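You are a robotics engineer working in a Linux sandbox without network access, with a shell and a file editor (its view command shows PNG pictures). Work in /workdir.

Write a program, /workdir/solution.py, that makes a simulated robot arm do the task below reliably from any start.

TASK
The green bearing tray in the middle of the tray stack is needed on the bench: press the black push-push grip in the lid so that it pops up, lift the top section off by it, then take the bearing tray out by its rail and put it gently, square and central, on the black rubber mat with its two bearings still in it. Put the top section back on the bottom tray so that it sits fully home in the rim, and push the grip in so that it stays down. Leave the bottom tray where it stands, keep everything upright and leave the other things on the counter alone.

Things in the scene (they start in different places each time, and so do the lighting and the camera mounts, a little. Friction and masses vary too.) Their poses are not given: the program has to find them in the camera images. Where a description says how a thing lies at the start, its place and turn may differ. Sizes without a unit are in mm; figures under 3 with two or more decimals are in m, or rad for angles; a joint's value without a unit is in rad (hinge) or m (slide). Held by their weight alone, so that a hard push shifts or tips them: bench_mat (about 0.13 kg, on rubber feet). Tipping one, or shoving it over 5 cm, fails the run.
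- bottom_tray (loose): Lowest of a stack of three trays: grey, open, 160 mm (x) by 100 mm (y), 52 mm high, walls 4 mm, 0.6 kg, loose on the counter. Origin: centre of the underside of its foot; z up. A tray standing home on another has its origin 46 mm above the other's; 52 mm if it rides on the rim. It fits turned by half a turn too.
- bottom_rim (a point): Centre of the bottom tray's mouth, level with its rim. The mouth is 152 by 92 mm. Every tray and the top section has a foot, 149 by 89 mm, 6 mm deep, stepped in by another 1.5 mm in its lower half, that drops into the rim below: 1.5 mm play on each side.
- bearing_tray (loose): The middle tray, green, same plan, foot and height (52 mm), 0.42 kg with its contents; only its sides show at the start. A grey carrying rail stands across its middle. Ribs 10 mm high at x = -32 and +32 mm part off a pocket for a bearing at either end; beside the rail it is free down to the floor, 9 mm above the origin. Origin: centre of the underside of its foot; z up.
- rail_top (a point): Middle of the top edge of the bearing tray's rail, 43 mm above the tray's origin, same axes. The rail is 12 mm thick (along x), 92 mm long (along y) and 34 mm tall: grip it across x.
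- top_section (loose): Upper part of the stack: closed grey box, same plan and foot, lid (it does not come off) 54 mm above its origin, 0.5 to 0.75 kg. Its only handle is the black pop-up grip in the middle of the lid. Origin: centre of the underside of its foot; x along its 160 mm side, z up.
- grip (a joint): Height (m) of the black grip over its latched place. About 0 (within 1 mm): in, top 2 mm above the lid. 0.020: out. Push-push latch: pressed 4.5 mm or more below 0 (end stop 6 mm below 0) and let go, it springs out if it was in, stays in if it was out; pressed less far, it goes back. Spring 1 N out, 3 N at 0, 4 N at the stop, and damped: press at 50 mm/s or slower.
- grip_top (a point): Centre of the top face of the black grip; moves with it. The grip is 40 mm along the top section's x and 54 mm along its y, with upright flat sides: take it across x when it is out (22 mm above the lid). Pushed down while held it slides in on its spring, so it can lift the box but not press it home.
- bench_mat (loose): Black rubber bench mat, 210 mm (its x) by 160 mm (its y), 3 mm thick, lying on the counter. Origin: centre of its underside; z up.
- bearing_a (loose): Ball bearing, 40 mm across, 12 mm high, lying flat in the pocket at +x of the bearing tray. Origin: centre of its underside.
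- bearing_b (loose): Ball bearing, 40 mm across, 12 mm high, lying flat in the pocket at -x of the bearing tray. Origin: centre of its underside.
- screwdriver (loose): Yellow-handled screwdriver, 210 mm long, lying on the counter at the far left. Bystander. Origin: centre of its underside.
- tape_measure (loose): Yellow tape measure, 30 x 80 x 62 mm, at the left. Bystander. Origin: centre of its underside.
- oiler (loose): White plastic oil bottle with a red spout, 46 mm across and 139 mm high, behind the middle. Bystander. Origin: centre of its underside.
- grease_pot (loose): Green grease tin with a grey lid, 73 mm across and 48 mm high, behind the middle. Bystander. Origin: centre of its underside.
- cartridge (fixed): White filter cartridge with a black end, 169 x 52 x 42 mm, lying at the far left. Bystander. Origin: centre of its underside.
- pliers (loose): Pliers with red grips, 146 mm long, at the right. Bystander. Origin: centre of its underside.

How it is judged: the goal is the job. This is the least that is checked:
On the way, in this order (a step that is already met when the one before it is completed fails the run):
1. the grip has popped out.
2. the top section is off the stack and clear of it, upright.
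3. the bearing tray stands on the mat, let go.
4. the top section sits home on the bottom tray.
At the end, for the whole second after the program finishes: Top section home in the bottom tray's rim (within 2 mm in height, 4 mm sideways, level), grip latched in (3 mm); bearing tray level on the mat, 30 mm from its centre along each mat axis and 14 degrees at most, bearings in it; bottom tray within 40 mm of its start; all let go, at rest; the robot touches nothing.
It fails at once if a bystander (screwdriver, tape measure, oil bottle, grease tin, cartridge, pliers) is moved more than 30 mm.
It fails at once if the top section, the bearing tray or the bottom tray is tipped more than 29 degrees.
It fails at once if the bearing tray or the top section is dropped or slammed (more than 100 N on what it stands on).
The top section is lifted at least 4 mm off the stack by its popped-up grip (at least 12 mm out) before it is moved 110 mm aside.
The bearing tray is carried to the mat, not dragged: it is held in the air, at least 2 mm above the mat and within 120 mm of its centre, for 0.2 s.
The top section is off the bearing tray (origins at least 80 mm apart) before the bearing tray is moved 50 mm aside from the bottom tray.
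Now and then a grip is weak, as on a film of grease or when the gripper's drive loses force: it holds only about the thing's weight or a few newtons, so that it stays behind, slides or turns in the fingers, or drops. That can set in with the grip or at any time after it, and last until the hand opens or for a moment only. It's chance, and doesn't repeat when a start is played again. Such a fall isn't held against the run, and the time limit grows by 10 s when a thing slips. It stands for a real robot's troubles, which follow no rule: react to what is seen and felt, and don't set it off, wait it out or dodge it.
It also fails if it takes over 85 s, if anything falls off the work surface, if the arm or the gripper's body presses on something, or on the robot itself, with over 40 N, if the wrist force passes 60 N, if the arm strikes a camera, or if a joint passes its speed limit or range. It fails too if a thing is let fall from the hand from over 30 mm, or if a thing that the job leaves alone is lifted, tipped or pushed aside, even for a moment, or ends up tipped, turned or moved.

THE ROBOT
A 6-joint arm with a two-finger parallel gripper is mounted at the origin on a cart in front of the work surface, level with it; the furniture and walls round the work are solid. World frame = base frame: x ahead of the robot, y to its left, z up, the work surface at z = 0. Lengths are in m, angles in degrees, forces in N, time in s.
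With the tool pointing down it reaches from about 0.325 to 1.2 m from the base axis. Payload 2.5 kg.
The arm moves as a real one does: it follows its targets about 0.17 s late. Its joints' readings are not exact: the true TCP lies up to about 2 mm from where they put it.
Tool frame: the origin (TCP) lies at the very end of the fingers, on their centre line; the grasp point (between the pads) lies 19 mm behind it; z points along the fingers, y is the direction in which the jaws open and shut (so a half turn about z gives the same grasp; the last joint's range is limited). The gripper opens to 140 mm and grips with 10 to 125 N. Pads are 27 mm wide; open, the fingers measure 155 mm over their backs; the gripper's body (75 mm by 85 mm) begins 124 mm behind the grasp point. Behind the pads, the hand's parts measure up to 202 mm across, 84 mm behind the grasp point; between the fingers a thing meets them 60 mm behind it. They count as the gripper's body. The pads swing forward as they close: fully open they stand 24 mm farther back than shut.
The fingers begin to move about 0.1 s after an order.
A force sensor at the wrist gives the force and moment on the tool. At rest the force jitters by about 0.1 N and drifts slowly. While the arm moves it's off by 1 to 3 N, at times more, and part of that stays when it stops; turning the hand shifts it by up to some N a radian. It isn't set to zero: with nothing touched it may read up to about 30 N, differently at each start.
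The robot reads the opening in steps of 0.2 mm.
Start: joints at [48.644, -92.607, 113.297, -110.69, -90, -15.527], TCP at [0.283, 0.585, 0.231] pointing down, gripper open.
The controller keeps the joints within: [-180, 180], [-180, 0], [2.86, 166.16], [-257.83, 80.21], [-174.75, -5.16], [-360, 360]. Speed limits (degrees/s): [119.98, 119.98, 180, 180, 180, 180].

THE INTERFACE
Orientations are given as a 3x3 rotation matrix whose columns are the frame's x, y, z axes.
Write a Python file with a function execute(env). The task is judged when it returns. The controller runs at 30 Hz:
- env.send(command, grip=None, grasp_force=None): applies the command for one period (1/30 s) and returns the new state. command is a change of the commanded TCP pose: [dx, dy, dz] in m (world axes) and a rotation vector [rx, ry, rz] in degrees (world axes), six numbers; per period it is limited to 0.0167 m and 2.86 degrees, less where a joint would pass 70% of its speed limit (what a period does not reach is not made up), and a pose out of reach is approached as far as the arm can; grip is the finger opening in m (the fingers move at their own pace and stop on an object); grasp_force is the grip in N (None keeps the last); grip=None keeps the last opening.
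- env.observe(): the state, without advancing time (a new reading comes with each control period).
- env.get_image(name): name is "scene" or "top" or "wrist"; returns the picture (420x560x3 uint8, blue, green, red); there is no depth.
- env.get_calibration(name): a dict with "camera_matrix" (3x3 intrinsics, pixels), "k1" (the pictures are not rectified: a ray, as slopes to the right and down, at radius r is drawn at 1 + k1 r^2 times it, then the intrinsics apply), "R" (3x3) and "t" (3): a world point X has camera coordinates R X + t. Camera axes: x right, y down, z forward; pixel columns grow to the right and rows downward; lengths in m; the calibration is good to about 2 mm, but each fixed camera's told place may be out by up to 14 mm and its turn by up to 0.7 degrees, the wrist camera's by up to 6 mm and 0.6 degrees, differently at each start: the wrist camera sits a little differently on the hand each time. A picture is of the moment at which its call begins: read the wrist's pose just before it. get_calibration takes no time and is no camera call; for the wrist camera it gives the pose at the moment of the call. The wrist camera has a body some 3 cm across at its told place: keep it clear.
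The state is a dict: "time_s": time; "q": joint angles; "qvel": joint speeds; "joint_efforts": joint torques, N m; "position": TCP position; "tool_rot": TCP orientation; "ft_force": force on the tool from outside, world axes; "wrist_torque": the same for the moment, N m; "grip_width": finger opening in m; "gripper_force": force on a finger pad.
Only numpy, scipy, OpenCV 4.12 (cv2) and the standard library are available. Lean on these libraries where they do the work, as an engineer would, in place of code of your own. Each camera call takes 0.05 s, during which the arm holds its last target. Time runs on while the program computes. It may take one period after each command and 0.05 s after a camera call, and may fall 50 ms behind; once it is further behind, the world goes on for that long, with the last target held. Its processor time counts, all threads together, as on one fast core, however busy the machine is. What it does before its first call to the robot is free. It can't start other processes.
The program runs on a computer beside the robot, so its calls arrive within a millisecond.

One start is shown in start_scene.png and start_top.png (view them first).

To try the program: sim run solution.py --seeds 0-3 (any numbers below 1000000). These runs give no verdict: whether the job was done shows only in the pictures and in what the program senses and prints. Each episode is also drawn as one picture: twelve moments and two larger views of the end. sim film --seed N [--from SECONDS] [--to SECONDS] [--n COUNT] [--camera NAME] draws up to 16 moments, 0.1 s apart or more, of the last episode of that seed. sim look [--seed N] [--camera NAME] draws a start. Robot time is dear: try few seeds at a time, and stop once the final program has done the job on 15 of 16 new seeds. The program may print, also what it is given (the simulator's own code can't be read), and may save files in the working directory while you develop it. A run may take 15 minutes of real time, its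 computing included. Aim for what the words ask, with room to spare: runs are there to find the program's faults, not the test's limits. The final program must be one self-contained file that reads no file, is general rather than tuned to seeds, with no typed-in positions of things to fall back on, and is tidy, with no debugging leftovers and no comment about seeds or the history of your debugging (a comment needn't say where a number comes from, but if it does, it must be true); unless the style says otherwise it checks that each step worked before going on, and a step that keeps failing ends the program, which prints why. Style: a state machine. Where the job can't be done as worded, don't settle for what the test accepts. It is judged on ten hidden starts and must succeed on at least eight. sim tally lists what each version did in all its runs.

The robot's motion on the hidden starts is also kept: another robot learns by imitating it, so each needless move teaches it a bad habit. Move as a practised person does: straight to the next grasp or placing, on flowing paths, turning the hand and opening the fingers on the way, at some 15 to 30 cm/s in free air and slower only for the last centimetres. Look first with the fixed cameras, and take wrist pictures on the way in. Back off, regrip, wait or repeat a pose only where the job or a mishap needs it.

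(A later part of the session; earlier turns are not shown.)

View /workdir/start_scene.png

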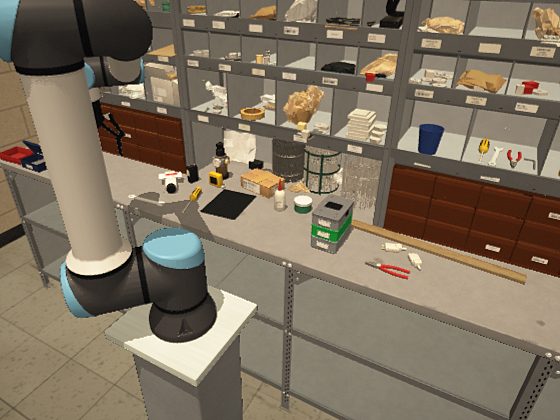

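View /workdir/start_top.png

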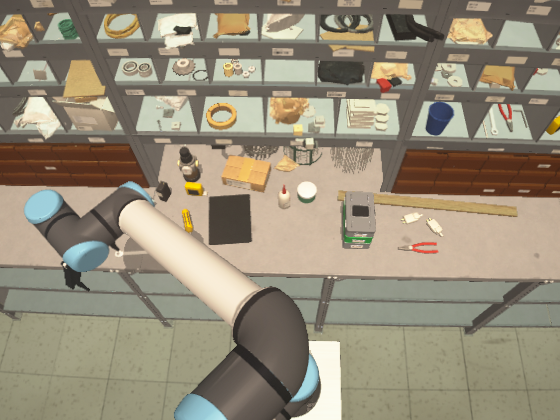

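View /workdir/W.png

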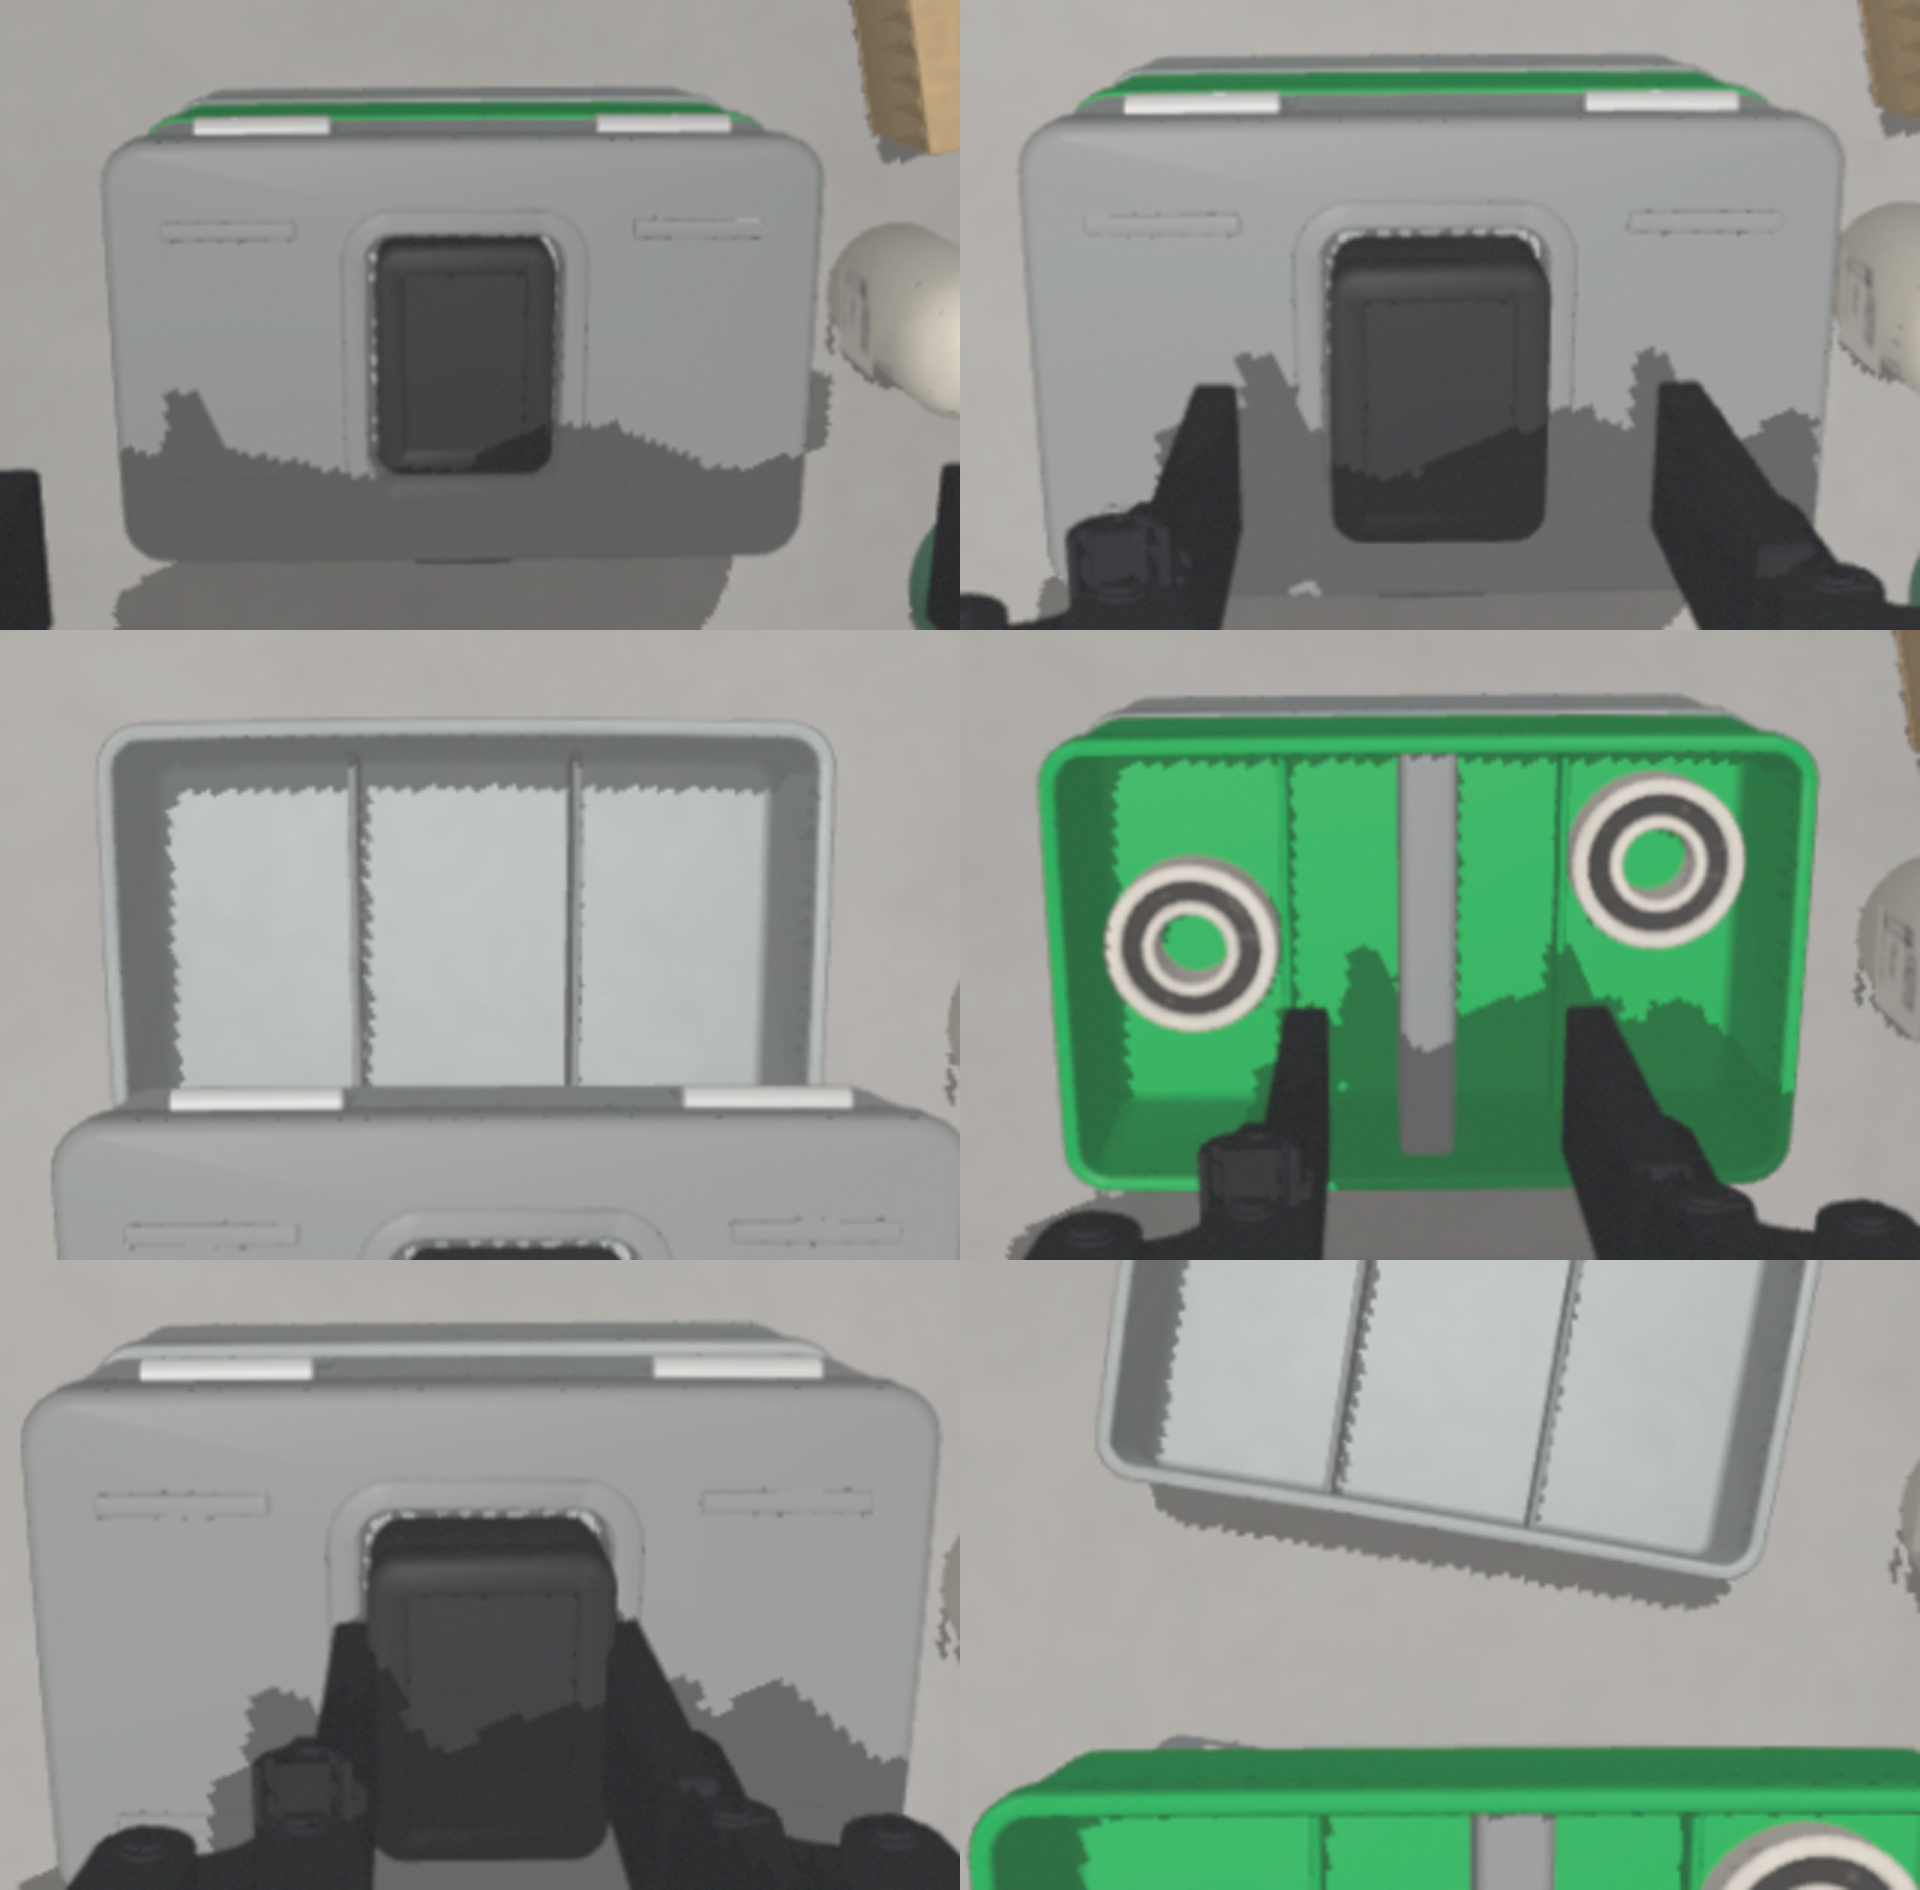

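```bash
cd /workdir; cat > p1.py <<'E'
"""Take the bearing tray out of the tray stack, put it on the mat, close the stack.

The fixed cameras give a first pose of the stack and the mat. Edge models fitted
to wrist pictures refine it on the way in, and the wrist force tells when a thing
is pressed, carried, lost or set down. The job itself is the state machine `Job`.

A pose is [x, y, z, yaw, pitch, roll] in metres and radians. The hand frame has
its origin at the TCP, x along the jaws and z up the fingers, so that it is
parallel to the frame of the thing it holds.
"""
from dataclasses import dataclass

import cv2
import numpy as np
from scipy.optimize import least_squares
from scipy.spatial.transform import Rotation

MM = 1e-3
DEG = np.pi / 180
PERIOD = 1 / 30

# The things.
PLAN = np.array([160, 100]) * MM
MOUTH = np.array([152, 92]) * MM
GRIP_PLAN = np.array([40, 54]) * MM
RAIL_PLAN = np.array([12, 92]) * MM
MAT_PLAN = np.array([210, 160]) * MM
MAT_TOP = 3 * MM
STACK_PITCH = 46 * MM
RIM_TOP = 52 * MM
RAIL_TOP = 43 * MM
LID_TOP = 54 * MM
GRIP_STOP, GRIP_IN, GRIP_OUT = 50 * MM, 56 * MM, 76 * MM
FILLET = 2 * MM  # a rounded edge shows its outline this far below the top face

# The gripper.
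TOOL_IN_HAND = np.array([[0., 1, 0], [1, 0, 0], [0, 0, -1]])
PAD_PLAN = np.array([7.5, 27]) * MM
FULL_OPENING = 140 * MM
FULL_SETBACK = 24 * MM


# ------------------------------------------------------------------ geometry

def pose(x=0., y=0., z=0., yaw=0., pitch=0., roll=0.):
    return np.array([x, y, z, yaw, pitch, roll])


def spread(xy, z, yaw, tilt):
    """Standard deviations of a pose, from millimetres and degrees."""
    return pose(xy * MM, xy * MM, z * MM, yaw * DEG, tilt * DEG, tilt * DEG)


def rotation(p):
    return Rotation.from_euler("ZYX", p[3:])


def transform(p, points):
    return points @ rotation(p).as_matrix().T + p[:3]


def compose(a, b):
    return np.r_[transform(a, b[:3]), (rotation(a) * rotation(b)).as_euler("ZYX")]


def inverse(p):
    back = rotation(p).inv()
    return np.r_[-back.apply(p[:3]), back.as_euler("ZYX")]


def level(p, z):
    """The upright pose at height z over p."""
    return pose(p[0], p[1], z, p[3])


def apart(a, b):
    return np.linalg.norm(a[:2] - b[:2])


def tilt(p):
    return np.linalg.norm(p[4:])


def grid(*axes):
    return np.stack(np.meshgrid(*axes, indexing="ij"), -1)


def box_corners(plan, bottom, top):
    x, y = plan / 2
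    return grid([-x, x], [-y, y], [bottom, top]).reshape(-1, 3)


# --------------------------------------------------------------- edge models

DARK, GREEN = 0, 1  # picture channels
UP = np.array([0., 0, 1])
EDGE = np.dtype([("point", float, 3), ("along", float, 3), ("out", float, 3),
                 ("faces", float, (2, 3)), ("channel", int)])


def edge(start, end, count, out, faces, channel=DARK):
    """Points on an edge across which `channel` falls in the direction `out`.

    The edge shows when just one of its two faces is turned to the camera.
    """
    samples = np.zeros(count, EDGE)
    samples["point"] = np.linspace(start, end, count)
    samples["along"] = (end - start) / np.linalg.norm(end - start)
    samples["out"], samples["faces"], samples["channel"] = out, faces, channel
    return samples


def rectangle(plan, z, corner, pitch, channel=DARK, face=UP):
    """The straight parts of a box's top or bottom edges; of a mouth if `face` is None."""
    sides = []
    for axis in (0, 1):
        reach = plan[1 - axis] / 2 - corner
        half = np.eye(3)[1 - axis] * reach
        for out in (np.eye(3)[axis], -np.eye(3)[axis]):
            middle = out * plan[axis] / 2 + UP * z
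            faces = (UP, -UP) if face is None else (face, out)
            count = int(2 * reach / pitch) + 1
            sides.append(edge(middle - half, middle + half, count, out, faces, channel))
    return np.concatenate(sides)


def grip_edges(height):
    return np.concatenate([rectangle(GRIP_PLAN, height - FILLET, 7 * MM, 3 * MM),
                           rectangle(GRIP_PLAN, LID_TOP, 7 * MM, 3 * MM, face=-UP)])


def rail_edges():
    sides = []
    for out in (np.eye(3)[0], -np.eye(3)[0]):
        middle = out * RAIL_PLAN[0] / 2 + UP * RAIL_TOP
        half = np.array([0, 0.4 * RAIL_PLAN[1], 0])
        sides.append(edge(middle - half, middle + half, 10, -out, (UP, out), GREEN))
    return np.concatenate(sides)


def pad_edges():
    """The outline of the two pads with the gripper fully open, in the hand frame."""
    thickness, width = PAD_PLAN
    ex, ey, ez = np.eye(3)
    edges = []
    for out in (ex, -ex):
        tip = out * FULL_OPENING / 2 + ez * FULL_SETBACK
        near, far = tip + ey * width / 2, tip - ey * width / 2
        back = near + out * thickness
        for start, end, count, faces in ((near, far, 16, (-out, -ez)),
                                         (near, back, 6, (ey, -ez)),
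                                         (far, far + ez * 40 * MM, 20, (-out, -ey)),
                                         (back, back + ez * 40 * MM, 20, (out, ey))):
            trim = (end - start) / np.linalg.norm(end - start) * 2 * MM
            edges.append(edge(start + trim, end - trim, count, sum(faces), faces))
    return np.concatenate(edges)


def finger_hulls(opening):
    """Convex shapes in the hand frame that cover the fingers and their links."""
    inner = opening / 2
    tip = FULL_SETBACK * (opening / FULL_OPENING) ** 2
    pad = grid(inner + np.array([-2, 12]) * MM, [-17 * MM, 17 * MM],
               tip + np.array([-3, 75]) * MM).reshape(-1, 3)
    knuckle = grid(inner + np.array([-2, 32]) * MM, [-21 * MM, 21 * MM], [tip + 48 * MM])
    root = grid([0, 66 * MM], [-21 * MM, 21 * MM], [135 * MM])
    links = np.concatenate([knuckle, root]).reshape(-1, 3)
    return [hull * [side, 1, 1] for hull in (pad, links) for side in (1, -1)]


MAT_EDGES = rectangle(MAT_PLAN, MAT_TOP / 2, 8 * MM, 7 * MM, face=None)
MOUTH_EDGES = rectangle(MOUTH, RIM_TOP, 8 * MM, 6 * MM, face=None)
LID_EDGES = rectangle(PLAN, LID_TOP - FILLET, 12 * MM, 7 * MM)
TOP_IN_EDGES = np.concatenate([LID_EDGES, grip_edges(GRIP_IN)])
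TOP_OUT_EDGES = np.concatenate([LID_EDGES, grip_edges(GRIP_OUT)])
TRAY_EDGES = np.concatenate([rectangle(PLAN, RIM_TOP - FILLET / 2, 12 * MM, 7 * MM, GREEN),
                             MOUTH_EDGES[::2], rail_edges()])


# -------------------------------------------------------------------- vision

class View:
    """One picture and its camera. `hulls` are convex shapes that hide part of it."""

    def __init__(self, image, calibration, mount=None, hulls=()):
        self.image = image
        self.matrix, self.k1 = np.array(calibration["camera_matrix"]), calibration["k1"]
        self.R, self.t = np.array(calibration["R"]), np.array(calibration["t"])
        if mount is not None:
            self.R, self.t = self.R @ rotation(mount).as_matrix(), self.R @ mount[:3] + self.t
        self.eye = -self.R.T @ self.t
        blue, green, red = cv2.split(image.astype(np.float32))
        self.grey = (blue + green + red) / 3 + 10
        self.green = green - (blue + red) / 2
        self.hidden = np.ones(image.shape[:2], np.uint8)
        self.hidden[4:-4, 4:-4] = 0
        for hull in hulls:
            self.hide(hull)

    def project(self, points):
        camera = points @ self.R.T + self.t
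        slope = camera[..., :2] / camera[..., 2:]
        radius2 = np.minimum((slope ** 2).sum(-1, keepdims=True), 1)
        return slope * (1 + self.k1 * radius2) * self.matrix.diagonal()[:2] + self.matrix[:2, 2]

    def hide(self, hull):
        cv2.fillConvexPoly(self.hidden, cv2.convexHull(self.project(hull).astype(np.int32)), 1)

    @staticmethod
    def sample(layer, pixels):
        return cv2.remap(layer, pixels.astype(np.float32), None, cv2.INTER_LINEAR,
                         borderMode=cv2.BORDER_REPLICATE)

    def outline(self, edges, p):
        """The edges that face the camera at pose p, their pixels and outward normals."""
        sight = transform(inverse(p), self.eye) - edges["point"]
        facing = np.einsum("nfk,nk->nf", edges["faces"], sight) > 0
        edges = edges[facing[:, 0] != facing[:, 1]]
        points = edges["point"]
        pixels, ahead, outside = self.project(transform(
            p, np.stack([points, points + edges["along"] * MM, points + edges["out"] * MM])))
        normals = (ahead - pixels)[:, ::-1] * [1, -1]
        normals /= np.linalg.norm(normals, axis=1, keepdims=True)
        normals *= np.sign((normals * (outside - pixels)).sum(1, keepdims=True))
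        return edges, pixels, normals

    def contrast(self, edges, pixels, normals, gap):
        """Fall of each edge's channel across pixels (edge, place, 2), and the brightness there."""
        step = (normals[:, None] * gap).astype(np.float32)
        inside, outside = pixels - step, pixels + step
        grey_in, grey_out = self.sample(self.grey, inside), self.sample(self.grey, outside)
        fall = grey_out - grey_in
        green = edges["channel"] == GREEN
        if green.any():
            fall[green] = (self.sample(self.green, inside[green])
                           - self.sample(self.green, outside[green]))
        return fall, (grey_in + grey_out) / 2

    def search(self, edges, guesses, reach, step):
        """Slide each guess over a level grid; return the pose with the best edges and its score."""
        offsets = np.arange(-reach, reach + step / 2, step)
        shifts = grid(offsets, offsets).reshape(-1, 2)
        x, y = shifts.T
        terms = np.stack([np.ones_like(x), x, y, x * x, x * y, y * y], 1).astype(np.float32)
        knots = np.linspace(0, len(offsets) - 1, 3).astype(int)
        knots = (knots[:, None] * len(offsets) + knots).ravel()
        blend = (terms @ np.linalg.pinv(terms[knots].astype(float))).astype(np.float32)
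        results = []
        for guess in guesses:
            shown, _, normals = self.outline(edges, guess)
            points = transform(guess, shown["point"])
            # Projecting nine shifts and interpolating the rest keeps this quick.
            exact = self.project(points[:, None] + np.pad(shifts[knots], ((0, 0), (0, 1))))
            pixels = blend @ exact.astype(np.float32)
            gap = max(1., step * self.matrix[0, 0] / np.linalg.norm(self.eye - points[0]))
            fall, brightness = self.contrast(shown, pixels, normals, gap)
            votes = np.clip(fall / brightness / 0.4, -0.3, 1)
            votes[self.sample(self.hidden, pixels) > 0] = 0.15
            scores = votes.mean(0)
            results.append((guess + pose(*shifts[scores.argmax()]), scores.max()))
        return max(results, key=lambda result: result[1])

    def match(self, edges, p, reach):
        """Look along each edge's normal, `reach` pixels either way, for the steepest fall.

        Returns the model points that found one, the pixels found, the normals,
        and how many points are in sight.
        """
        edges, pixels, normals = self.outline(edges, p)
        in_sight = self.sample(self.hidden, pixels[None])[0] == 0
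        offsets = np.arange(-reach - 0.5, reach + 0.75, 0.5)
        lines = pixels[:, None] + offsets[:, None] * normals[:, None]
        fall, brightness = self.contrast(edges, lines, normals, 0.9)
        rows, peak = np.arange(len(edges)), fall[:, 1:-1].argmax(1) + 1
        before, best, after = (fall[rows, peak + k] for k in (-1, 0, 1))
        found = (in_sight & (best > 3 + 0.04 * brightness[rows, peak])
                 & (best >= np.maximum(before, after)))
        shift = offsets[peak] + 0.25 * (after - before) / np.maximum(2 * best - before - after, 1e-3)
        targets = pixels + shift[:, None] * normals
        return edges["point"][found], targets[found], normals[found], in_sight.sum()

    def fit(self, edges, guess, sigma, reaches=(5, 2)):
        """Refine a pose known to `sigma`; returns it and the share of edges in sight that agree."""
        def misses(x):
            pixels = self.project(transform(guess + x * sigma, points))
            return ((pixels - targets) * normals).sum(1)

        def residuals(x):
            miss = misses(x) / 0.4
            return np.r_[miss / np.sqrt(1 + (miss / reach) ** 2), x]

        x = np.zeros(6)
        for reach in reaches:
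            points, targets, normals, in_sight = self.match(edges, guess + x * sigma, reach)
            if len(points) < 15:
                return guess, 0.
            x = least_squares(residuals, x, method="lm", x_scale=1., ftol=1e-3).x
        return guess + x * sigma, np.sum(np.abs(misses(x)) < 1.2) / in_sight
E
cat > t1.py <<'E'
from p1 import *
import pickle,glob,time
np.set_printoptions(suppress=True,precision=2,linewidth=200,floatmode='fixed')
U=np.array([1e3]*3+[1/DEG]*3)
def hand(s): return np.r_[s['position'],Rotation.from_matrix(s['tool_rot']@TOOL_IN_HAND).as_euler('ZYX')]
def cal(s,c,im):
    v=View(im,c);h=hand(s);E=pad_edges()
    p,sc=v.search(E,[h+pose(z=z*MM) for z in (-6,-3,0,3,6)],10*MM,1*MM)
    p,q=v.fit(E,p,spread(4,4,.5,.5),(5,2,2))
    return compose(inverse(h),p),sc,q
if __name__=='__main__':
  for f in sorted(glob.glob('d/start*')):
    d=pickle.load(open(f,'rb'));t=time.time();m,sc,q=cal(d['s'],*d['wrist']);print(m*U,sc,q,time.time()-t)
  L,I=pickle.load(open('d/ex.pkl','rb'))
  for i in range(11): m,sc,q=cal(*I[i][1:]);print(i,m*U,q)
  m=cal(*I[0][1:])[0]
  def V(i):
    _,s,c,im=I[i];h=hand(s)
    return View(im,c,compose(compose(h,m),inverse(h)),[transform(h,k) for k in finger_hulls(s['grip_width'])]),h
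  out=[]
  for nm,E,z,ids in (('in',TOP_IN_EDGES,.092,range(4,15)),('out',TOP_OUT_EDGES,.092,range(15,19)),('tray',TRAY_EDGES,.046,[21,29,30,31,32,33,34]),('bot',MOUTH_EDGES,0,[35,36,37,38,54,55,56])):
    for i in ids:
        t=time.time();v,h=V(i)
        if nm=='bot': v.hide(transform(h,box_corners(PLAN+.004,*((-.02,.032) if i<50 else (-.059,-.005)))))
        t1=time.time()
        p,sc=v.search(E,[pose(.584,.146,z,-24*DEG)],30*MM if nm=='in' else 4*MM,2*MM);t2=time.time()
        p,q=v.fit(E,p,spread(3,1,2,.05));t3=time.time()
        p2,q2=v.fit(E,p,spread(3,5,2,3))
        print(nm,i,(p*U)[:4],'%.2f %.2f'%(sc,q),p2*U,'%.2f  %.0f %.0f %.0f'%(q2,(t1-t)*1e3,(t2-t1)*1e3,(t3-t2)*1e3))
        if i in (10,14,16,18,31,34,37,55,33):
            im=v.image.copy();im[v.hidden>0,2]+=50;im=cv2.resize(im,None,fx=1.2,fy=1.2)
            for u in v.outline(E,p)[1]: cv2.circle(im,tuple(((u+.5)*1.2).astype(int)),1,(0,255,255),-1)
            out.append(im)
  cv2.imwrite('W.png',np.vstack([np.hstack(out[k:k+3]) for k in (0,3,6)]))
E
python3 t1.py; python3 -c "import scipy;print(scipy.__version__)"
```

View /workdir/W.png

```text
[ 1.71 -3.47  1.69 -0.10  0.84  0.33] 0.92312044 0.6451612903225806 0.0262453556060791
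[-3.71 -2.44  0.82 -0.21  0.66  0.61] 0.94210756 0.6774193548387096 0.02052474021911621
[ 0.27 -0.58  2.60  0.28  0.02 -0.13] 0.9975561 0.5887096774193549 0.022802352905273438
[ 0.41  0.93 -4.47  0.24 -0.55 -0.40] 0.8792464 0.6612903225806451 0.019966840744018555
[ 1.58 -4.58 -0.65 -0.40 -0.84 -0.30] 0.91788757 0.6451612903225806 0.01994919776916504
[ 1.98  4.47 -2.33 -0.92  0.94  0.70] 0.8913647 0.6048387096774194 0.020516633987426758
[ 1.97 -0.66  4.54 -0.12 -0.26 -0.47] 0.9947916 0.6290322580645161 0.020162105560302734
[-0.91 -0.77  1.64 -0.05  0.46  0.22] 0.91907537 0.6532258064516129 0.01970648765563965
0 [ 1.69 -3.84  1.74  0.21  0.50  0.02] 0.6129032258064516
1 [ 1.66 -3.91  1.72  0.29  0.44 -0.01] 0.6290322580645161
2 [ 1.68 -3.91  1.76  0.24  0.50 -0.02] 0.5806451612903226
3 [ 1.69 -3.49  1.52  0.54  0.13  0.44] 0.6209677419354839
4 [ 1.70 -3.89  1.65  0.26  0.38 -0.04] 0.6209677419354839
5 [ 1.71 -3.42  1.59  0.71 -0.15  0.55] 0.6290322580645161
6 [ 1.68 -3.78  1.68  0.42  0.20  0.15] 0.6129032258064516
7 [ 1.72 -3.81  2.00  0.24  1.20 -0.78] 0.6290322580645161
8 [ 1.69 -3.98  1.73  0.26  0.41 -0.12] 0.5806451612903226
9 [ 1.66 -3.54  1.68  0.04 -0.13 -0.46] 0.6854838709677419
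10 [ 1.71 -3.06  1.99 -0.25  1.76 -0.19] 0.6774193548387096
in 4 [584.07 152.70  94.62 -23.97] 0.80 0.92 [585.78 155.41  99.56 -23.25  -1.51   1.34] 0.91  2 3 5
in 5 [584.96 149.20  90.45 -23.81] 0.73 0.75 [584.35 148.73  91.04 -24.06   0.51  -1.97] 0.80  3 3 5
in 6 [584.81 149.30  90.39 -23.82] 0.72 0.69 [585.09 148.14  91.03 -23.48  -0.91  -2.33] 0.69  3 4 5
in 7 [582.78 149.68  90.54 -23.70] 0.67 0.56 [584.23 150.08  91.14 -23.71   0.29   1.10] 0.71  3 4 7
in 8 [581.40 148.19  94.01 -23.65] 0.64 0.56 [586.66 149.54  89.59 -24.73  -3.36   3.06] 0.52  3 4 5
in 9 [585.09 148.75  90.50 -23.67] 0.71 0.69 [585.21 147.84  91.12 -23.49  -0.55  -2.21] 0.67  3 3 6
in 10 [584.80 149.07  90.24 -23.64] 0.72 0.75 [584.55 148.55  90.89 -23.74   0.04  -2.00] 0.72  3 4 5
in 11 [584.67 148.95  90.38 -23.57] 0.68 0.79 [584.43 148.53  90.85 -23.72   0.19  -1.98] 0.76  3 3 6
in 12 [585.33 150.37  90.28 -23.78] 0.52 0.98 [585.00 150.18  90.23 -23.74   0.36  -0.29] 0.96  3 4 5
in 13 [585.26 150.38  90.44 -23.77] 0.46 0.98 [584.98 150.31  90.38 -23.71   0.42  -0.14] 0.98  3 3 6
in 14 [585.22 150.32  90.21 -23.96] 0.45 0.95 [585.11 150.53  90.01 -23.92   0.31   0.21] 0.95  3 4 7
out 15 [585.21 149.22  90.20 -23.80] 0.43 0.88 [585.23 149.60  89.89 -23.83   0.13   0.42] 0.83  3 1 4
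out 16 [585.20 149.11  90.45 -23.78] 0.65 0.93 [585.21 149.13  90.38 -23.81  -0.00   0.04] 0.92  3 1 5
out 17 [585.17 149.18  90.62 -23.73] 0.63 0.89 [585.73 149.27  91.09 -23.53  -0.43   0.12] 0.86  3 1 4
out 18 [585.70 149.10  90.62 -24.03] 0.36 0.89 [585.48 148.56  90.33 -23.82  -0.12  -0.51] 0.89  3 1 4
tray 21 [585.18 149.40  44.02 -23.69] 0.78 0.80 [584.98 149.58  43.89 -23.67   0.50   0.09] 0.76  4 1 5
tray 29 [584.98 148.98  43.37 -23.74] 0.98 0.95 [584.95 149.39  43.34 -23.76   0.41   0.45] 0.92  3 1 5
tray 30 [585.41 149.43  44.48 -23.81] 0.72 0.94 [584.44 148.72  44.12 -23.90   0.90  -1.10] 0.92  3 1 6
tray 31 [585.32 149.47  44.06 -23.80] 0.66 0.95 [584.72 148.47  44.10 -23.83   0.24  -1.19] 0.93  3 1 4
tray 32 [585.22 149.43  43.70 -23.74] 0.63 0.93 [585.03 148.36  43.84 -23.66  -0.40  -1.09] 0.94  3 1 5
tray 33 [585.19 149.67  44.02 -23.78] 0.46 0.89 [584.87 148.76  44.37 -23.78  -0.13  -0.96] 0.93  4 1 4
tray 34 [586.15 149.32  43.98 -23.88] 0.41 0.97 [586.37 149.55  43.82 -23.89  -0.35   0.32] 0.92  3 1 4
bot 35 [585.00 149.83   0.05 -23.75] 0.44 1.00 [585.00 149.84   0.08 -23.75  -0.01   0.00] 1.00  4 1 4
bot 36 [584.95 149.72   0.14 -23.76] 0.48 1.00 [584.97 149.81   0.15 -23.77   0.04   0.09] 1.00  4 1 4
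bot 37 [584.67 149.39   0.09 -23.76] 0.66 1.00 [584.58 149.38   0.12 -23.75   0.13  -0.05] 1.00  4 1 4
bot 38 [584.16 148.40   0.15 -23.78] 0.41 1.00 [584.34 148.81   0.29 -23.77  -0.01   0.50] 1.00  4 1 4
bot 54 [584.32 148.71   0.12 -23.76] 0.54 1.00 [584.40 148.73   0.12 -23.75  -0.11   0.06] 1.00  3 1 4
bot 55 [584.65 149.38   0.01 -23.76] 0.68 1.00 [584.55 149.52   0.02 -23.74   0.25   0.11] 1.00  3 1 4
bot 56 [584.78 149.66  -0.21 -23.76] 0.49 1.00 [584.76 149.72  -0.26 -23.76   0.06   0.04] 1.00  4 1 4
1.16.1
```

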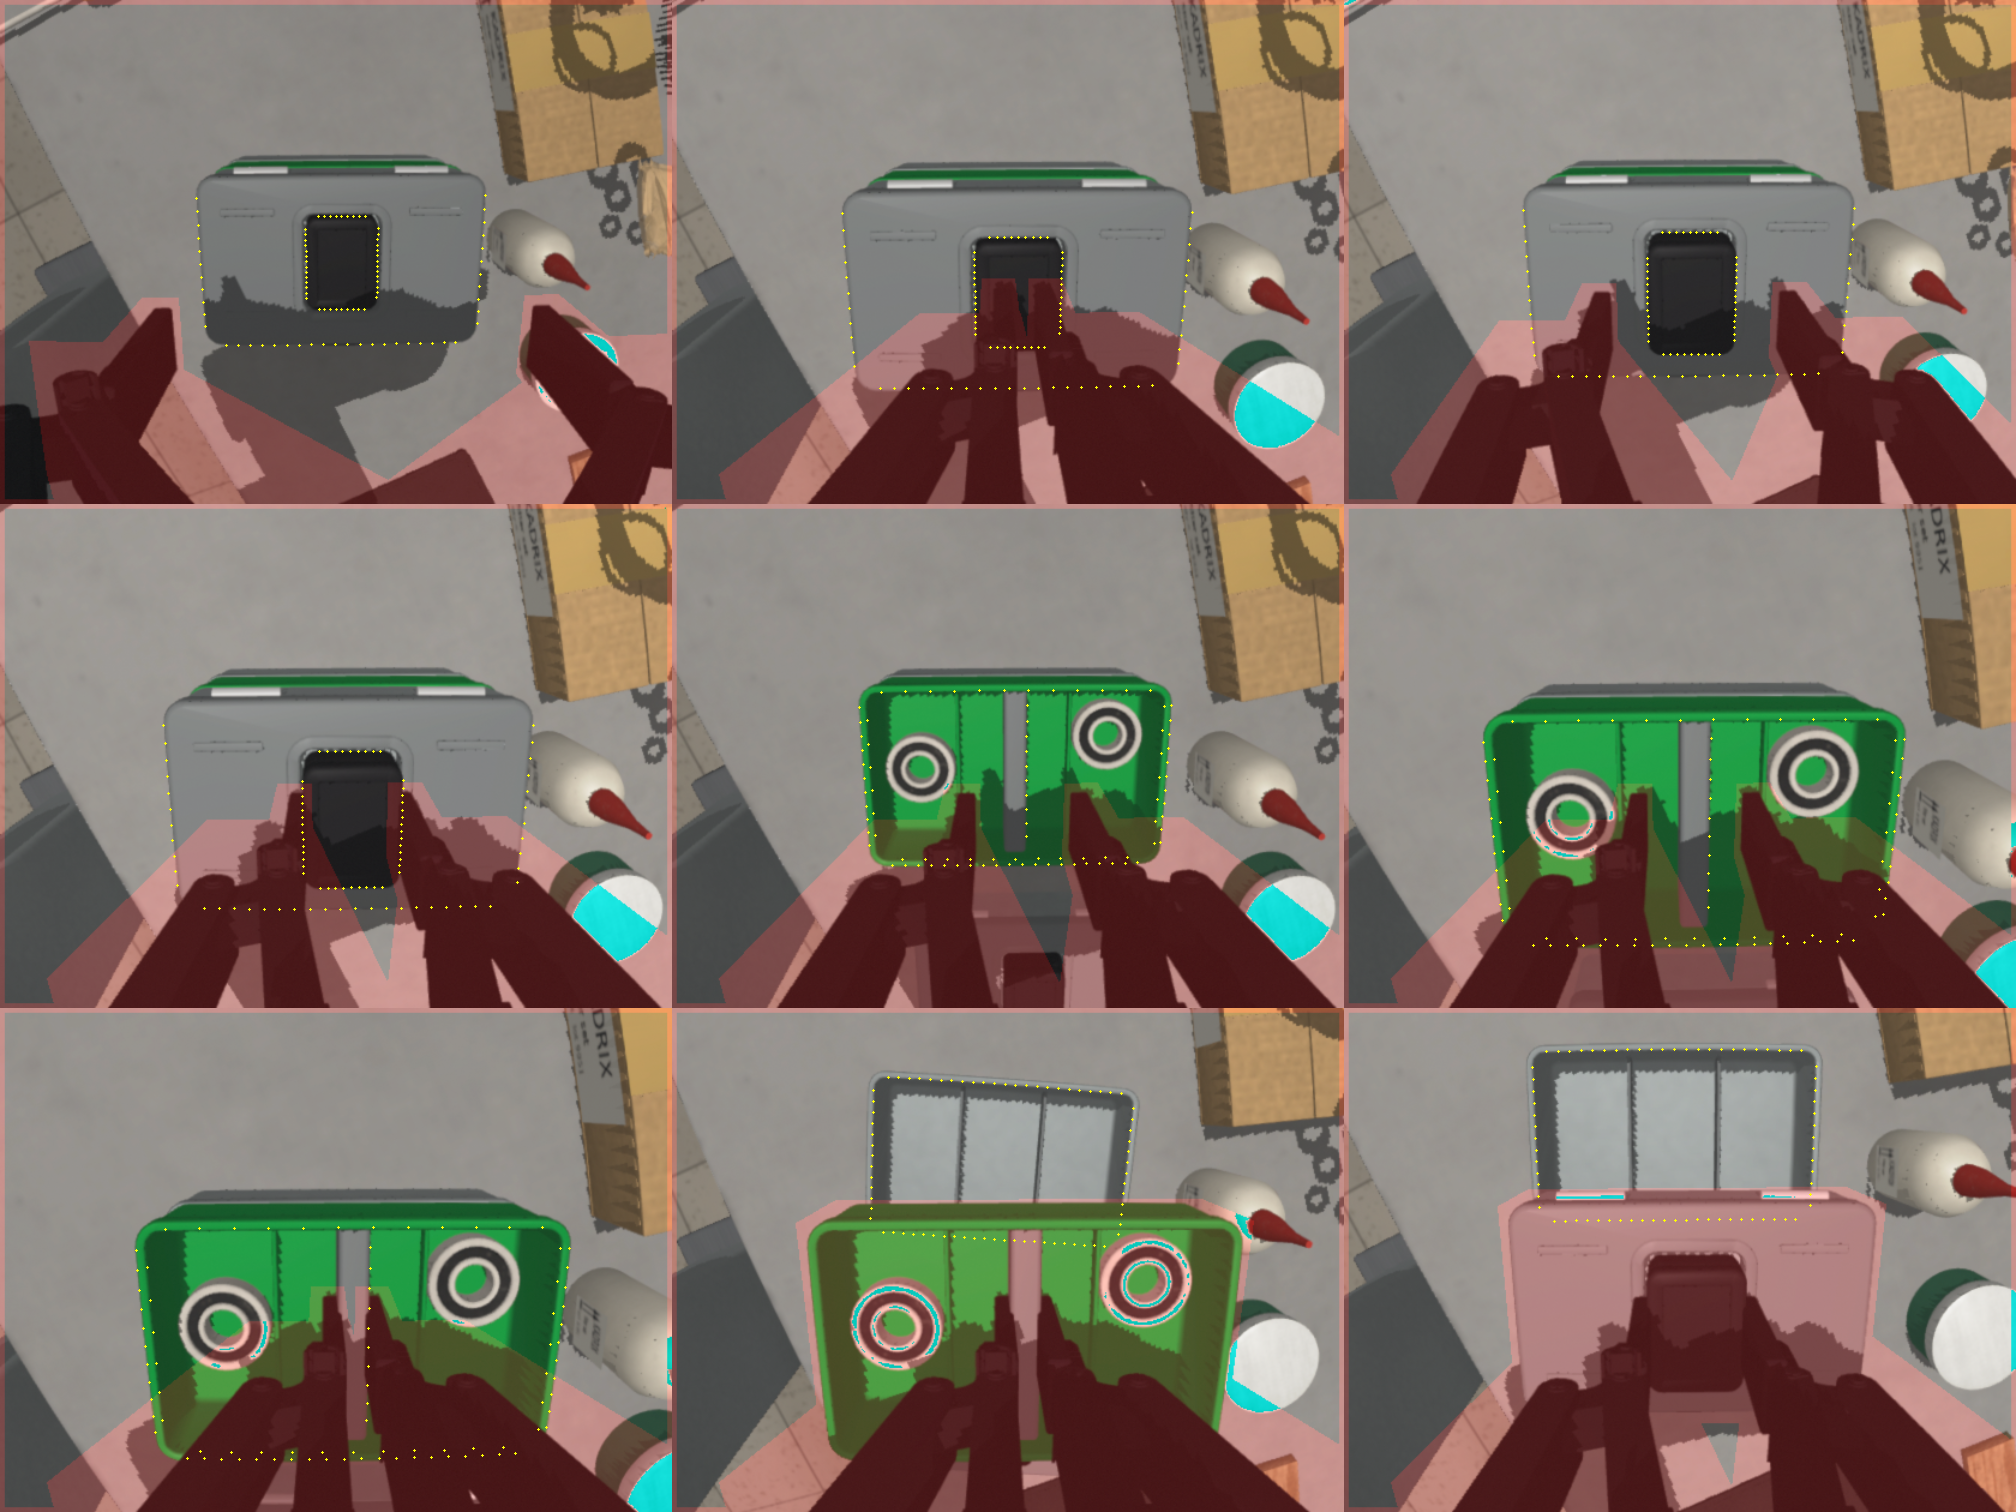

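```bash
cd /workdir; cat > t2.py <<'E'
from t1 import *
L,I=pickle.load(open('d/ex.pkl','rb'))
names='gx gy gz_in gz_out gzb lx ly lz tx ty tz mx my'.split()
x0=np.r_[1.7,-3.8,1.7,0,0,0, 585,149.3,0,-23.75, 585,149.3,-23.75, 585,149.3,-23.75, 40,54,54,74,54,160,100,52,160,100,51,152,92]
def V(i,m):
    _,s,c,im=I[i];h=hand(s)
    return View(im,c,compose(compose(h,m),inverse(h)),[transform(h,k) for k in finger_hulls(s['grip_width'])]),h
def parts(x):
    d=dict(zip(names,x[16:]*MM));z=x[8]
    top=np.r_[x[6:8],92+z,x[9],0,0]/U;tr=np.r_[x[10:12],46+z,x[12],0,0]/U;bo=np.r_[x[13:15],z,x[15],0,0]/U
    g=np.array([d['gx'],d['gy']]);A=range(4,15);B=range(15,18)
    return [('gin',GRIP_PLAN,g,d['gz_in'],UP,0,top,A),('gout',GRIP_PLAN,g,d['gz_out'],UP,0,top,B),('gb',GRIP_PLAN,g,d['gzb'],-UP,0,top,range(4,18)),
      ('lid',PLAN,np.array([d['lx'],d['ly']]),d['lz'],UP,0,top,range(4,18)),('tr',PLAN,np.array([d['tx'],d['ty']]),d['tz'],UP,1,tr,range(27,34)),
      ('trm',MOUTH,np.array([d['mx'],d['my']]),.052,None,0,tr,range(27,34)),('bm',MOUTH,np.array([d['mx'],d['my']]),.052,None,0,bo,[35,36,37,38,50,51,53,54,55,56])]
x=x0.copy()
for it in range(3):
    M=[]
    for k,(nm,P0,P,z,face,ch,p,ids) in enumerate(parts(x)):
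        for i in ids:
            v,h=V(i,x[:6]/U)
            if nm=='bm' and i not in(50,51): v.hide(transform(h,box_corners(PLAN+.004,*((-.02,.032) if i<50 else (-.059,-.005)))))
            E=rectangle(P,z,.008 if P[0]<.1 else .013,.003 if P[0]<.1 else .006,ch,face)
            if len(v.outline(E,p)[0])==0: continue
            pt,tg,n,_=v.match(E,p,2); M.append((k,View(I[i][3],I[i][2]),h,pt[:,:2]/P,tg,n))
    def res(x,split=False):
        ps=parts(x);R=[]
        for k,v,h,q,tg,n in M:
            _,_,P,z,_,_,p,_=ps[k]
            X=transform(compose(compose(compose(h,x[:6]/U),inverse(h)),p),np.c_[q*P,np.full(len(q),z)])
            R.append(((v.project(X)-tg)*n).sum(1))
        return R if split else np.r_[np.concatenate(R),(x-x0)/10]
    x=least_squares(res,x,loss='soft_l1',f_scale=.3).x
print(x[:6],x[6:10],x[10:13],x[13:16],dict(zip(names,x[16:].round(2).tolist())))
R=res(x,True)
for k,p in enumerate(parts(x)): r=np.concatenate([r for r,m in zip(R,M) if m[0]==k]);print(p[0],len(r),np.median(abs(r)))
for i in (0,6):
  v,h=V(i,x[:6]/U);pt,tg,n,_=v.match(pad_edges(),h,5)
  print(np.c_[pt*1e3,-((v.project(transform(h,pt))-tg)*n).sum(1)][::3].T)
E
python3 t2.py
```

```text
[ 1.82 -3.45  0.35  0.27  0.53  0.14] [584.50 148.45  -1.66 -23.79] [584.68 148.51 -23.80] [584.27 148.41 -23.83] {'gx': 40.22, 'gy': 54.12, 'gz_in': 55.68, 'gz_out': 75.22, 'gzb': 48.16, 'lx': 160.29, 'ly': 100.12, 'lz': 52.76, 'tx': 159.2, 'ty': 99.27, 'tz': 52.74, 'mx': 153.53, 'my': 93.36}
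gin 231 0.25809202664899
gout 82 0.30666678128205793
gb 174 0.34751533872618395
lid 454 0.23681278541836998
tr 184 0.08879675268886206
trm 282 0.1395984279027097
bm 310 0.12576397721169102
[]
[]
```

```bash
cd /workdir; sed -i "s/('gb',GRIP_PLAN,g,d\['gzb'\],-UP/('gb',GRIP_PLAN,np.array([d['gzb']-.014,d['gzb']]),.054,-UP/; s/40,54,54,74,54,/40,54,55,75,57,/; s/  v,h=V(i,x\[:6\]\/U);pt/  v,h=V(i,x[:6]\/U);v.hidden[:]=0;pt/" t2.py
sed -i "s/^            if len(v.outline/            if nm=='gb': E['faces'][:,1,2]=-.15\n            if nm in('gin','gout'): E['faces'][:,1,2]=-.03\n&/" t2.py; python3 t2.py
```

```text
[ 1.89 -3.64  0.45  0.28  0.54  0.14] [584.49 148.53  -1.70 -23.81] [584.72 148.71 -23.81] [584.32 148.60 -23.84] {'gx': 40.12, 'gy': 54.07, 'gz_in': 55.39, 'gz_out': 74.99, 'gzb': 56.81, 'lx': 160.52, 'ly': 100.2, 'lz': 52.3, 'tx': 159.2, 'ty': 99.27, 'tz': 52.67, 'mx': 153.49, 'my': 93.37}
gin 243 0.22216426646365872
gout 82 0.35028328652968876
gb 150 0.2624211067750803
lid 455 0.21242049189576348
tr 185 0.08587189262933588
trm 282 0.14063221692102557
bm 311 0.1228710374917133
[[ 70.00  70.00  70.00  70.00  70.00  70.00  73.40  75.50  70.00  70.00  70.00  70.00  70.00  70.00  77.50  77.50  77.50  77.50  77.50  77.50  77.50 -70.00 -70.00 -70.00 -70.00 -70.00 -72.00 -74.10
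  -70.00 -70.00 -70.00 -70.00 -70.00 -70.00 -70.00 -77.50 -77.50 -77.50 -77.50 -77.50 -77.50 -77.50]
 [ 11.50   6.90   2.30  -2.30  -6.90 -11.50  13.50  13.50 -13.50 -13.50 -13.50 -13.50 -13.50 -13.50  13.50  13.50  13.50  13.50  13.50  13.50  13.50   9.97   5.37   0.77  -3.83  -8.43  13.50  13.50
  -13.50 -13.50 -13.50 -13.50 -13.50 -13.50 -13.50  13.50  13.50  13.50  13.50  13.50  13.50  13.50]
 [ 24.00  24.00  24.00  24.00  24.00  24.00  24.00  24.00  29.79  35.47  41.16  46.84  52.53  58.21  26.00  31.68  37.37  43.05  48.74  54.42  60.11  24.00  24.00  24.00  24.00  24.00  24.00  24.00
   26.00  31.68  37.37  43.05  48.74  54.42  60.11  27.89  33.58  39.26  44.95  50.63  56.32  62.00]
 [ -0.47  -0.54  -0.62  -0.64  -0.68  -0.54  -0.16  -0.27  -0.80   2.52  -1.92  -1.82  -1.76  -2.02  -0.73  -0.80  -0.74  -0.71  -0.50  -0.66  -0.64  -1.26  -0.95  -1.42  -1.52  -1.17   0.34   0.34
   -2.36  -2.75  -2.87  -2.77  -2.87  -3.14  -3.23   0.22   0.15   0.07   0.10   0.29   0.23   0.78]]
[[ 70.00  70.00  70.00  70.00  70.00  70.00  73.40  75.50  70.00  70.00  70.00  70.00  70.00  70.00  77.50  77.50  77.50  77.50  77.50  77.50  77.50 -70.00 -70.00 -70.00 -70.00 -70.00 -72.00 -74.10
  -70.00 -70.00 -70.00 -70.00 -70.00 -70.00 -70.00 -77.50 -77.50 -77.50 -77.50 -77.50 -77.50 -77.50]
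 [ 11.50   6.90   2.30  -2.30  -6.90 -11.50  13.50  13.50 -13.50 -13.50 -13.50 -13.50 -13.50 -13.50  13.50  13.50  13.50  13.50  13.50  13.50  13.50   9.97   5.37   0.77  -3.83  -8.43  13.50  13.50
  -13.50 -13.50 -13.50 -13.50 -13.50 -13.50 -13.50  13.50  13.50  13.50  13.50  13.50  13.50  13.50]
 [ 24.00  24.00  24.00  24.00  24.00  24.00  24.00  24.00  29.79  35.47  41.16  46.84  52.53  58.21  26.00  31.68  37.37  43.05  48.74  54.42  60.11  24.00  24.00  24.00  24.00  24.00  24.00  24.00
   26.00  31.68  37.37  43.05  48.74  54.42  60.11  27.89  33.58  39.26  44.95  50.63  56.32  62.00]
 [ -0.43  -0.67  -0.80  -0.64  -0.65  -0.74   0.16  -0.34  -1.43  -1.49  -1.75  -1.84  -1.77  -1.98  -0.80  -0.42  -0.50  -0.91  -0.95  -1.06  -0.73  -1.27  -1.08  -1.07  -1.20  -1.36   0.95   0.96
   -2.28  -2.65  -2.85  -2.70  -2.84  -3.09  -3.20   0.00   0.33   0.33   0.41   0.50   0.42   0.54]]
```

```bash
cd /workdir; python3 - <<'E'
s=open('p1.py').read()
s=s.replace("""        near, far = tip + ey * width / 2, tip - ey * width / 2
        back = near + out * thickness
""","""        near = tip + out * PAD_BEVEL + ey * width / 2
        far = near - ey * (width - 2 * PAD_BEVEL)
        back = tip + out * thickness + ey * width / 2
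""").replace("FULL_OPENING = 140","PAD_BEVEL = 0.5 * MM\nFULL_OPENING = 140")
s=s.replace("FILLET = 2 * MM  # a rounded edge shows its outline this far below the top face","WELL_PLAN = GRIP_PLAN + 2.8 * MM  # the hole in the lid round the grip\nFILLET = 0.7 * MM  # a rounded edge shows this far from where a sharp one would")
s=s.replace("""    return np.concatenate([rectangle(GRIP_PLAN, height - FILLET, 7 * MM, 3 * MM),
                           rectangle(GRIP_PLAN, LID_TOP, 7 * MM, 3 * MM, face=-UP)])
""",'''    """The grip's outline: its top edges or, where a side is in plain view, the well's."""
    top = rectangle(GRIP_PLAN, height - FILLET, 7 * MM, 3 * MM)
    well = rectangle(WELL_PLAN, LID_TOP, 9 * MM, 3 * MM, face=-UP)
    top["faces"][:, 1] -= 0.03 * UP
    well["faces"][:, 1] -= 0.12 * UP
    return np.concatenate([top, well])
''')
s=s.replace("rectangle(MOUTH, RIM_TOP","rectangle(MOUTH + 2 * FILLET, RIM_TOP").replace("rectangle(PLAN, LID_TOP - FILLET,","rectangle(PLAN, LID_TOP - 2 * FILLET,").replace("rectangle(PLAN, RIM_TOP - FILLET / 2,","rectangle(PLAN - FILLET, RIM_TOP,")
s=s.replace("10, -out, (UP, out), GREEN","10, -out, (UP, out - 0.02 * UP), GREEN")
s=s.replace("root = grid([0, 66 * MM]","root = grid([8 * MM, 66 * MM]").replace("[tip + 48 * MM]","[tip + 52 * MM]")
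open('p1.py','w').write(s)
E
python3 t1.py
```

```text
[ 1.74 -3.81  0.27  0.17  0.45 -0.03] 1.0 0.9758064516129032 0.02258610725402832
[-3.68 -2.83 -0.56  0.21  0.07  0.21] 0.99493784 0.9435483870967742 0.019457101821899414
[ 0.36 -0.23  1.10 -0.03  0.29  0.09] 1.0 0.9919354838709677 0.019440889358520508
[ 0.53  0.73 -6.06  0.26  0.19  0.06] 1.0 0.967741935483871 0.0183103084564209
[ 1.72 -4.71 -2.24 -0.31 -0.19  0.25] 0.99508876 0.967741935483871 0.018704652786254883
[ 2.08  3.98 -3.98 -0.42  0.12  0.26] 1.0 0.9838709677419355 0.020218372344970703
[ 2.15 -0.74  2.96  0.04  0.27  0.14] 1.0 0.9919354838709677 0.018277883529663086
[-0.88 -1.13  0.22  0.33 -0.10 -0.19] 1.0 0.9758064516129032 0.019156455993652344
0 [ 1.75 -3.82  0.30  0.19  0.42 -0.04] 0.9758064516129032
1 [ 1.75 -3.82  0.26  0.19  0.42  0.00] 1.0
2 [ 1.76 -3.81  0.28  0.19  0.42  0.01] 1.0
3 [ 1.80 -3.70  0.13  0.10  0.51  0.10] 0.9919354838709677
4 [ 1.80 -3.73  0.17  0.09  0.50  0.07] 1.0
5 [ 1.81 -3.65  0.21  0.15  0.40  0.19] 0.9838709677419355
6 [ 1.78 -3.63  0.23  0.15  0.41  0.19] 1.0
7 [ 1.79 -3.73  0.24  0.07  0.54  0.09] 1.0
8 [ 1.78 -3.75  0.21  0.10  0.49  0.06] 1.0
9 [ 1.79 -3.68  0.22  0.11  0.48  0.12] 0.9919354838709677
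10 [ 1.75 -3.69  0.16  0.11  0.49  0.09] 0.9838709677419355
in 4 [584.90 149.11  89.89 -23.81] 0.80 0.96 [584.74 150.88  91.70 -23.86   0.30   0.98] 0.94  2 3 4
in 5 [584.71 149.25  90.78 -23.76] 0.74 0.84 [584.45 149.84  91.16 -23.96   0.64   0.41] 0.83  3 4 5
in 6 [584.55 149.37  91.03 -23.74] 0.73 0.77 [585.00 149.62  91.15 -23.64  -0.46   0.43] 0.75  3 3 5
in 7 [584.02 149.01  91.05 -23.74] 0.67 0.83 [584.01 149.49  91.28 -23.73   0.16   0.51] 0.80  3 4 5
in 8 [583.78 148.33  90.89 -23.67] 0.62 0.64 [584.28 148.36  90.86 -23.77  -0.47   0.28] 0.67  2 3 4
in 9 [585.06 148.99  91.15 -23.65] 0.64 0.92 [585.11 149.06  91.16 -23.64  -0.02   0.10] 0.92  2 3 4
in 10 [584.64 149.16  90.91 -23.64] 0.73 0.85 [584.47 149.69  91.00 -23.82   0.48   0.53] 0.85  3 3 4
in 11 [584.57 149.16  91.02 -23.60] 0.68 0.90 [584.41 149.71  91.17 -23.81   0.54   0.47] 0.84  2 3 4
in 12 [584.60 149.08  91.11 -23.74] 0.51 0.94 [584.47 149.44  91.00 -23.72   0.40   0.30] 0.86  3 3 5
in 13 [584.48 148.98  91.09 -23.75] 0.43 1.00 [584.24 149.01  90.99 -23.72   0.45  -0.01] 0.98  2 3 5
in 14 [584.48 148.99  91.20 -23.88] 0.43 0.93 [584.25 149.28  90.97 -23.87   0.50   0.22] 0.95  2 4 5
out 15 [584.38 147.85  90.63 -23.81] 0.40 0.83 [584.25 147.73  90.64 -23.76   0.14  -0.18] 0.86  3 1 4
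out 16 [584.99 149.03  90.75 -23.70] 0.64 0.81 [584.86 149.16  90.66 -23.86   0.17   0.11] 0.79  2 1 5
out 17 [584.90 148.87  90.74 -23.56] 0.63 0.78 [584.84 148.87  90.75 -23.58   0.07  -0.04] 0.78  3 1 5
out 18 [585.41 148.94  90.85 -23.84] 0.35 0.70 [585.63 148.23  90.75 -23.66  -1.05  -0.59] 0.71  2 1 5
tray 21 [584.78 149.19  44.97 -23.70] 0.75 0.71 [585.03 150.14  45.00 -23.71   0.25   0.14] 0.66  3 1 5
tray 29 [584.80 149.19  44.91 -23.72] 1.00 0.98 [584.78 149.48  44.93 -23.72   0.22   0.35] 0.99  2 1 4
tray 30 [584.81 148.97  44.89 -23.72] 0.76 0.95 [585.16 148.84  44.76 -23.68  -0.73   0.05] 0.95  3 1 5
tray 31 [584.81 148.96  44.98 -23.70] 0.65 0.93 [585.12 148.70  44.84 -23.62  -0.69  -0.10] 0.93  2 2 4
tray 32 [584.76 148.90  44.82 -23.70] 0.59 0.96 [585.11 148.82  44.76 -23.61  -0.69   0.08] 0.96  3 1 4
tray 33 [584.79 148.95  45.16 -23.71] 0.51 0.96 [584.71 148.96  45.19 -23.76   0.17  -0.05] 0.96  2 1 4
tray 34 [585.71 148.59  45.10 -23.82] 0.40 1.00 [585.78 148.52  45.06 -23.81  -0.23  -0.03] 1.00  3 1 5
bot 35 [584.51 149.11  -0.68 -23.71] 0.44 1.00 [584.44 149.00  -1.39 -23.72   0.04  -0.05] 1.00  3 1 4
bot 36 [584.46 149.02  -1.04 -23.74] 0.48 1.00 [584.47 149.09  -1.37 -23.74   0.05   0.10] 1.00  4 1 4
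bot 37 [584.29 149.06  -1.30 -23.73] 0.66 1.00 [584.16 149.08  -1.36 -23.73   0.18  -0.05] 1.00  3 1 4
bot 38 [584.15 149.26  -1.20 -23.75] 0.34 1.00 [584.31 149.60  -1.20 -23.75  -0.01   0.41] 1.00  4 1 4
bot 54 [580.33 140.27  -1.14 -23.60] 0.57 0.86 [580.06 141.91  -0.96 -23.57   1.55   1.49] 0.91  3 1 5
bot 55 [584.33 149.18  -1.19 -23.74] 0.68 1.00 [584.24 149.38  -1.24 -23.71   0.30   0.17] 1.00  3 1 4
bot 56 [584.36 149.05  -1.24 -23.72] 0.49 1.00 [584.30 149.05  -1.55 -23.73   0.06  -0.02] 1.00  3 1 4
```

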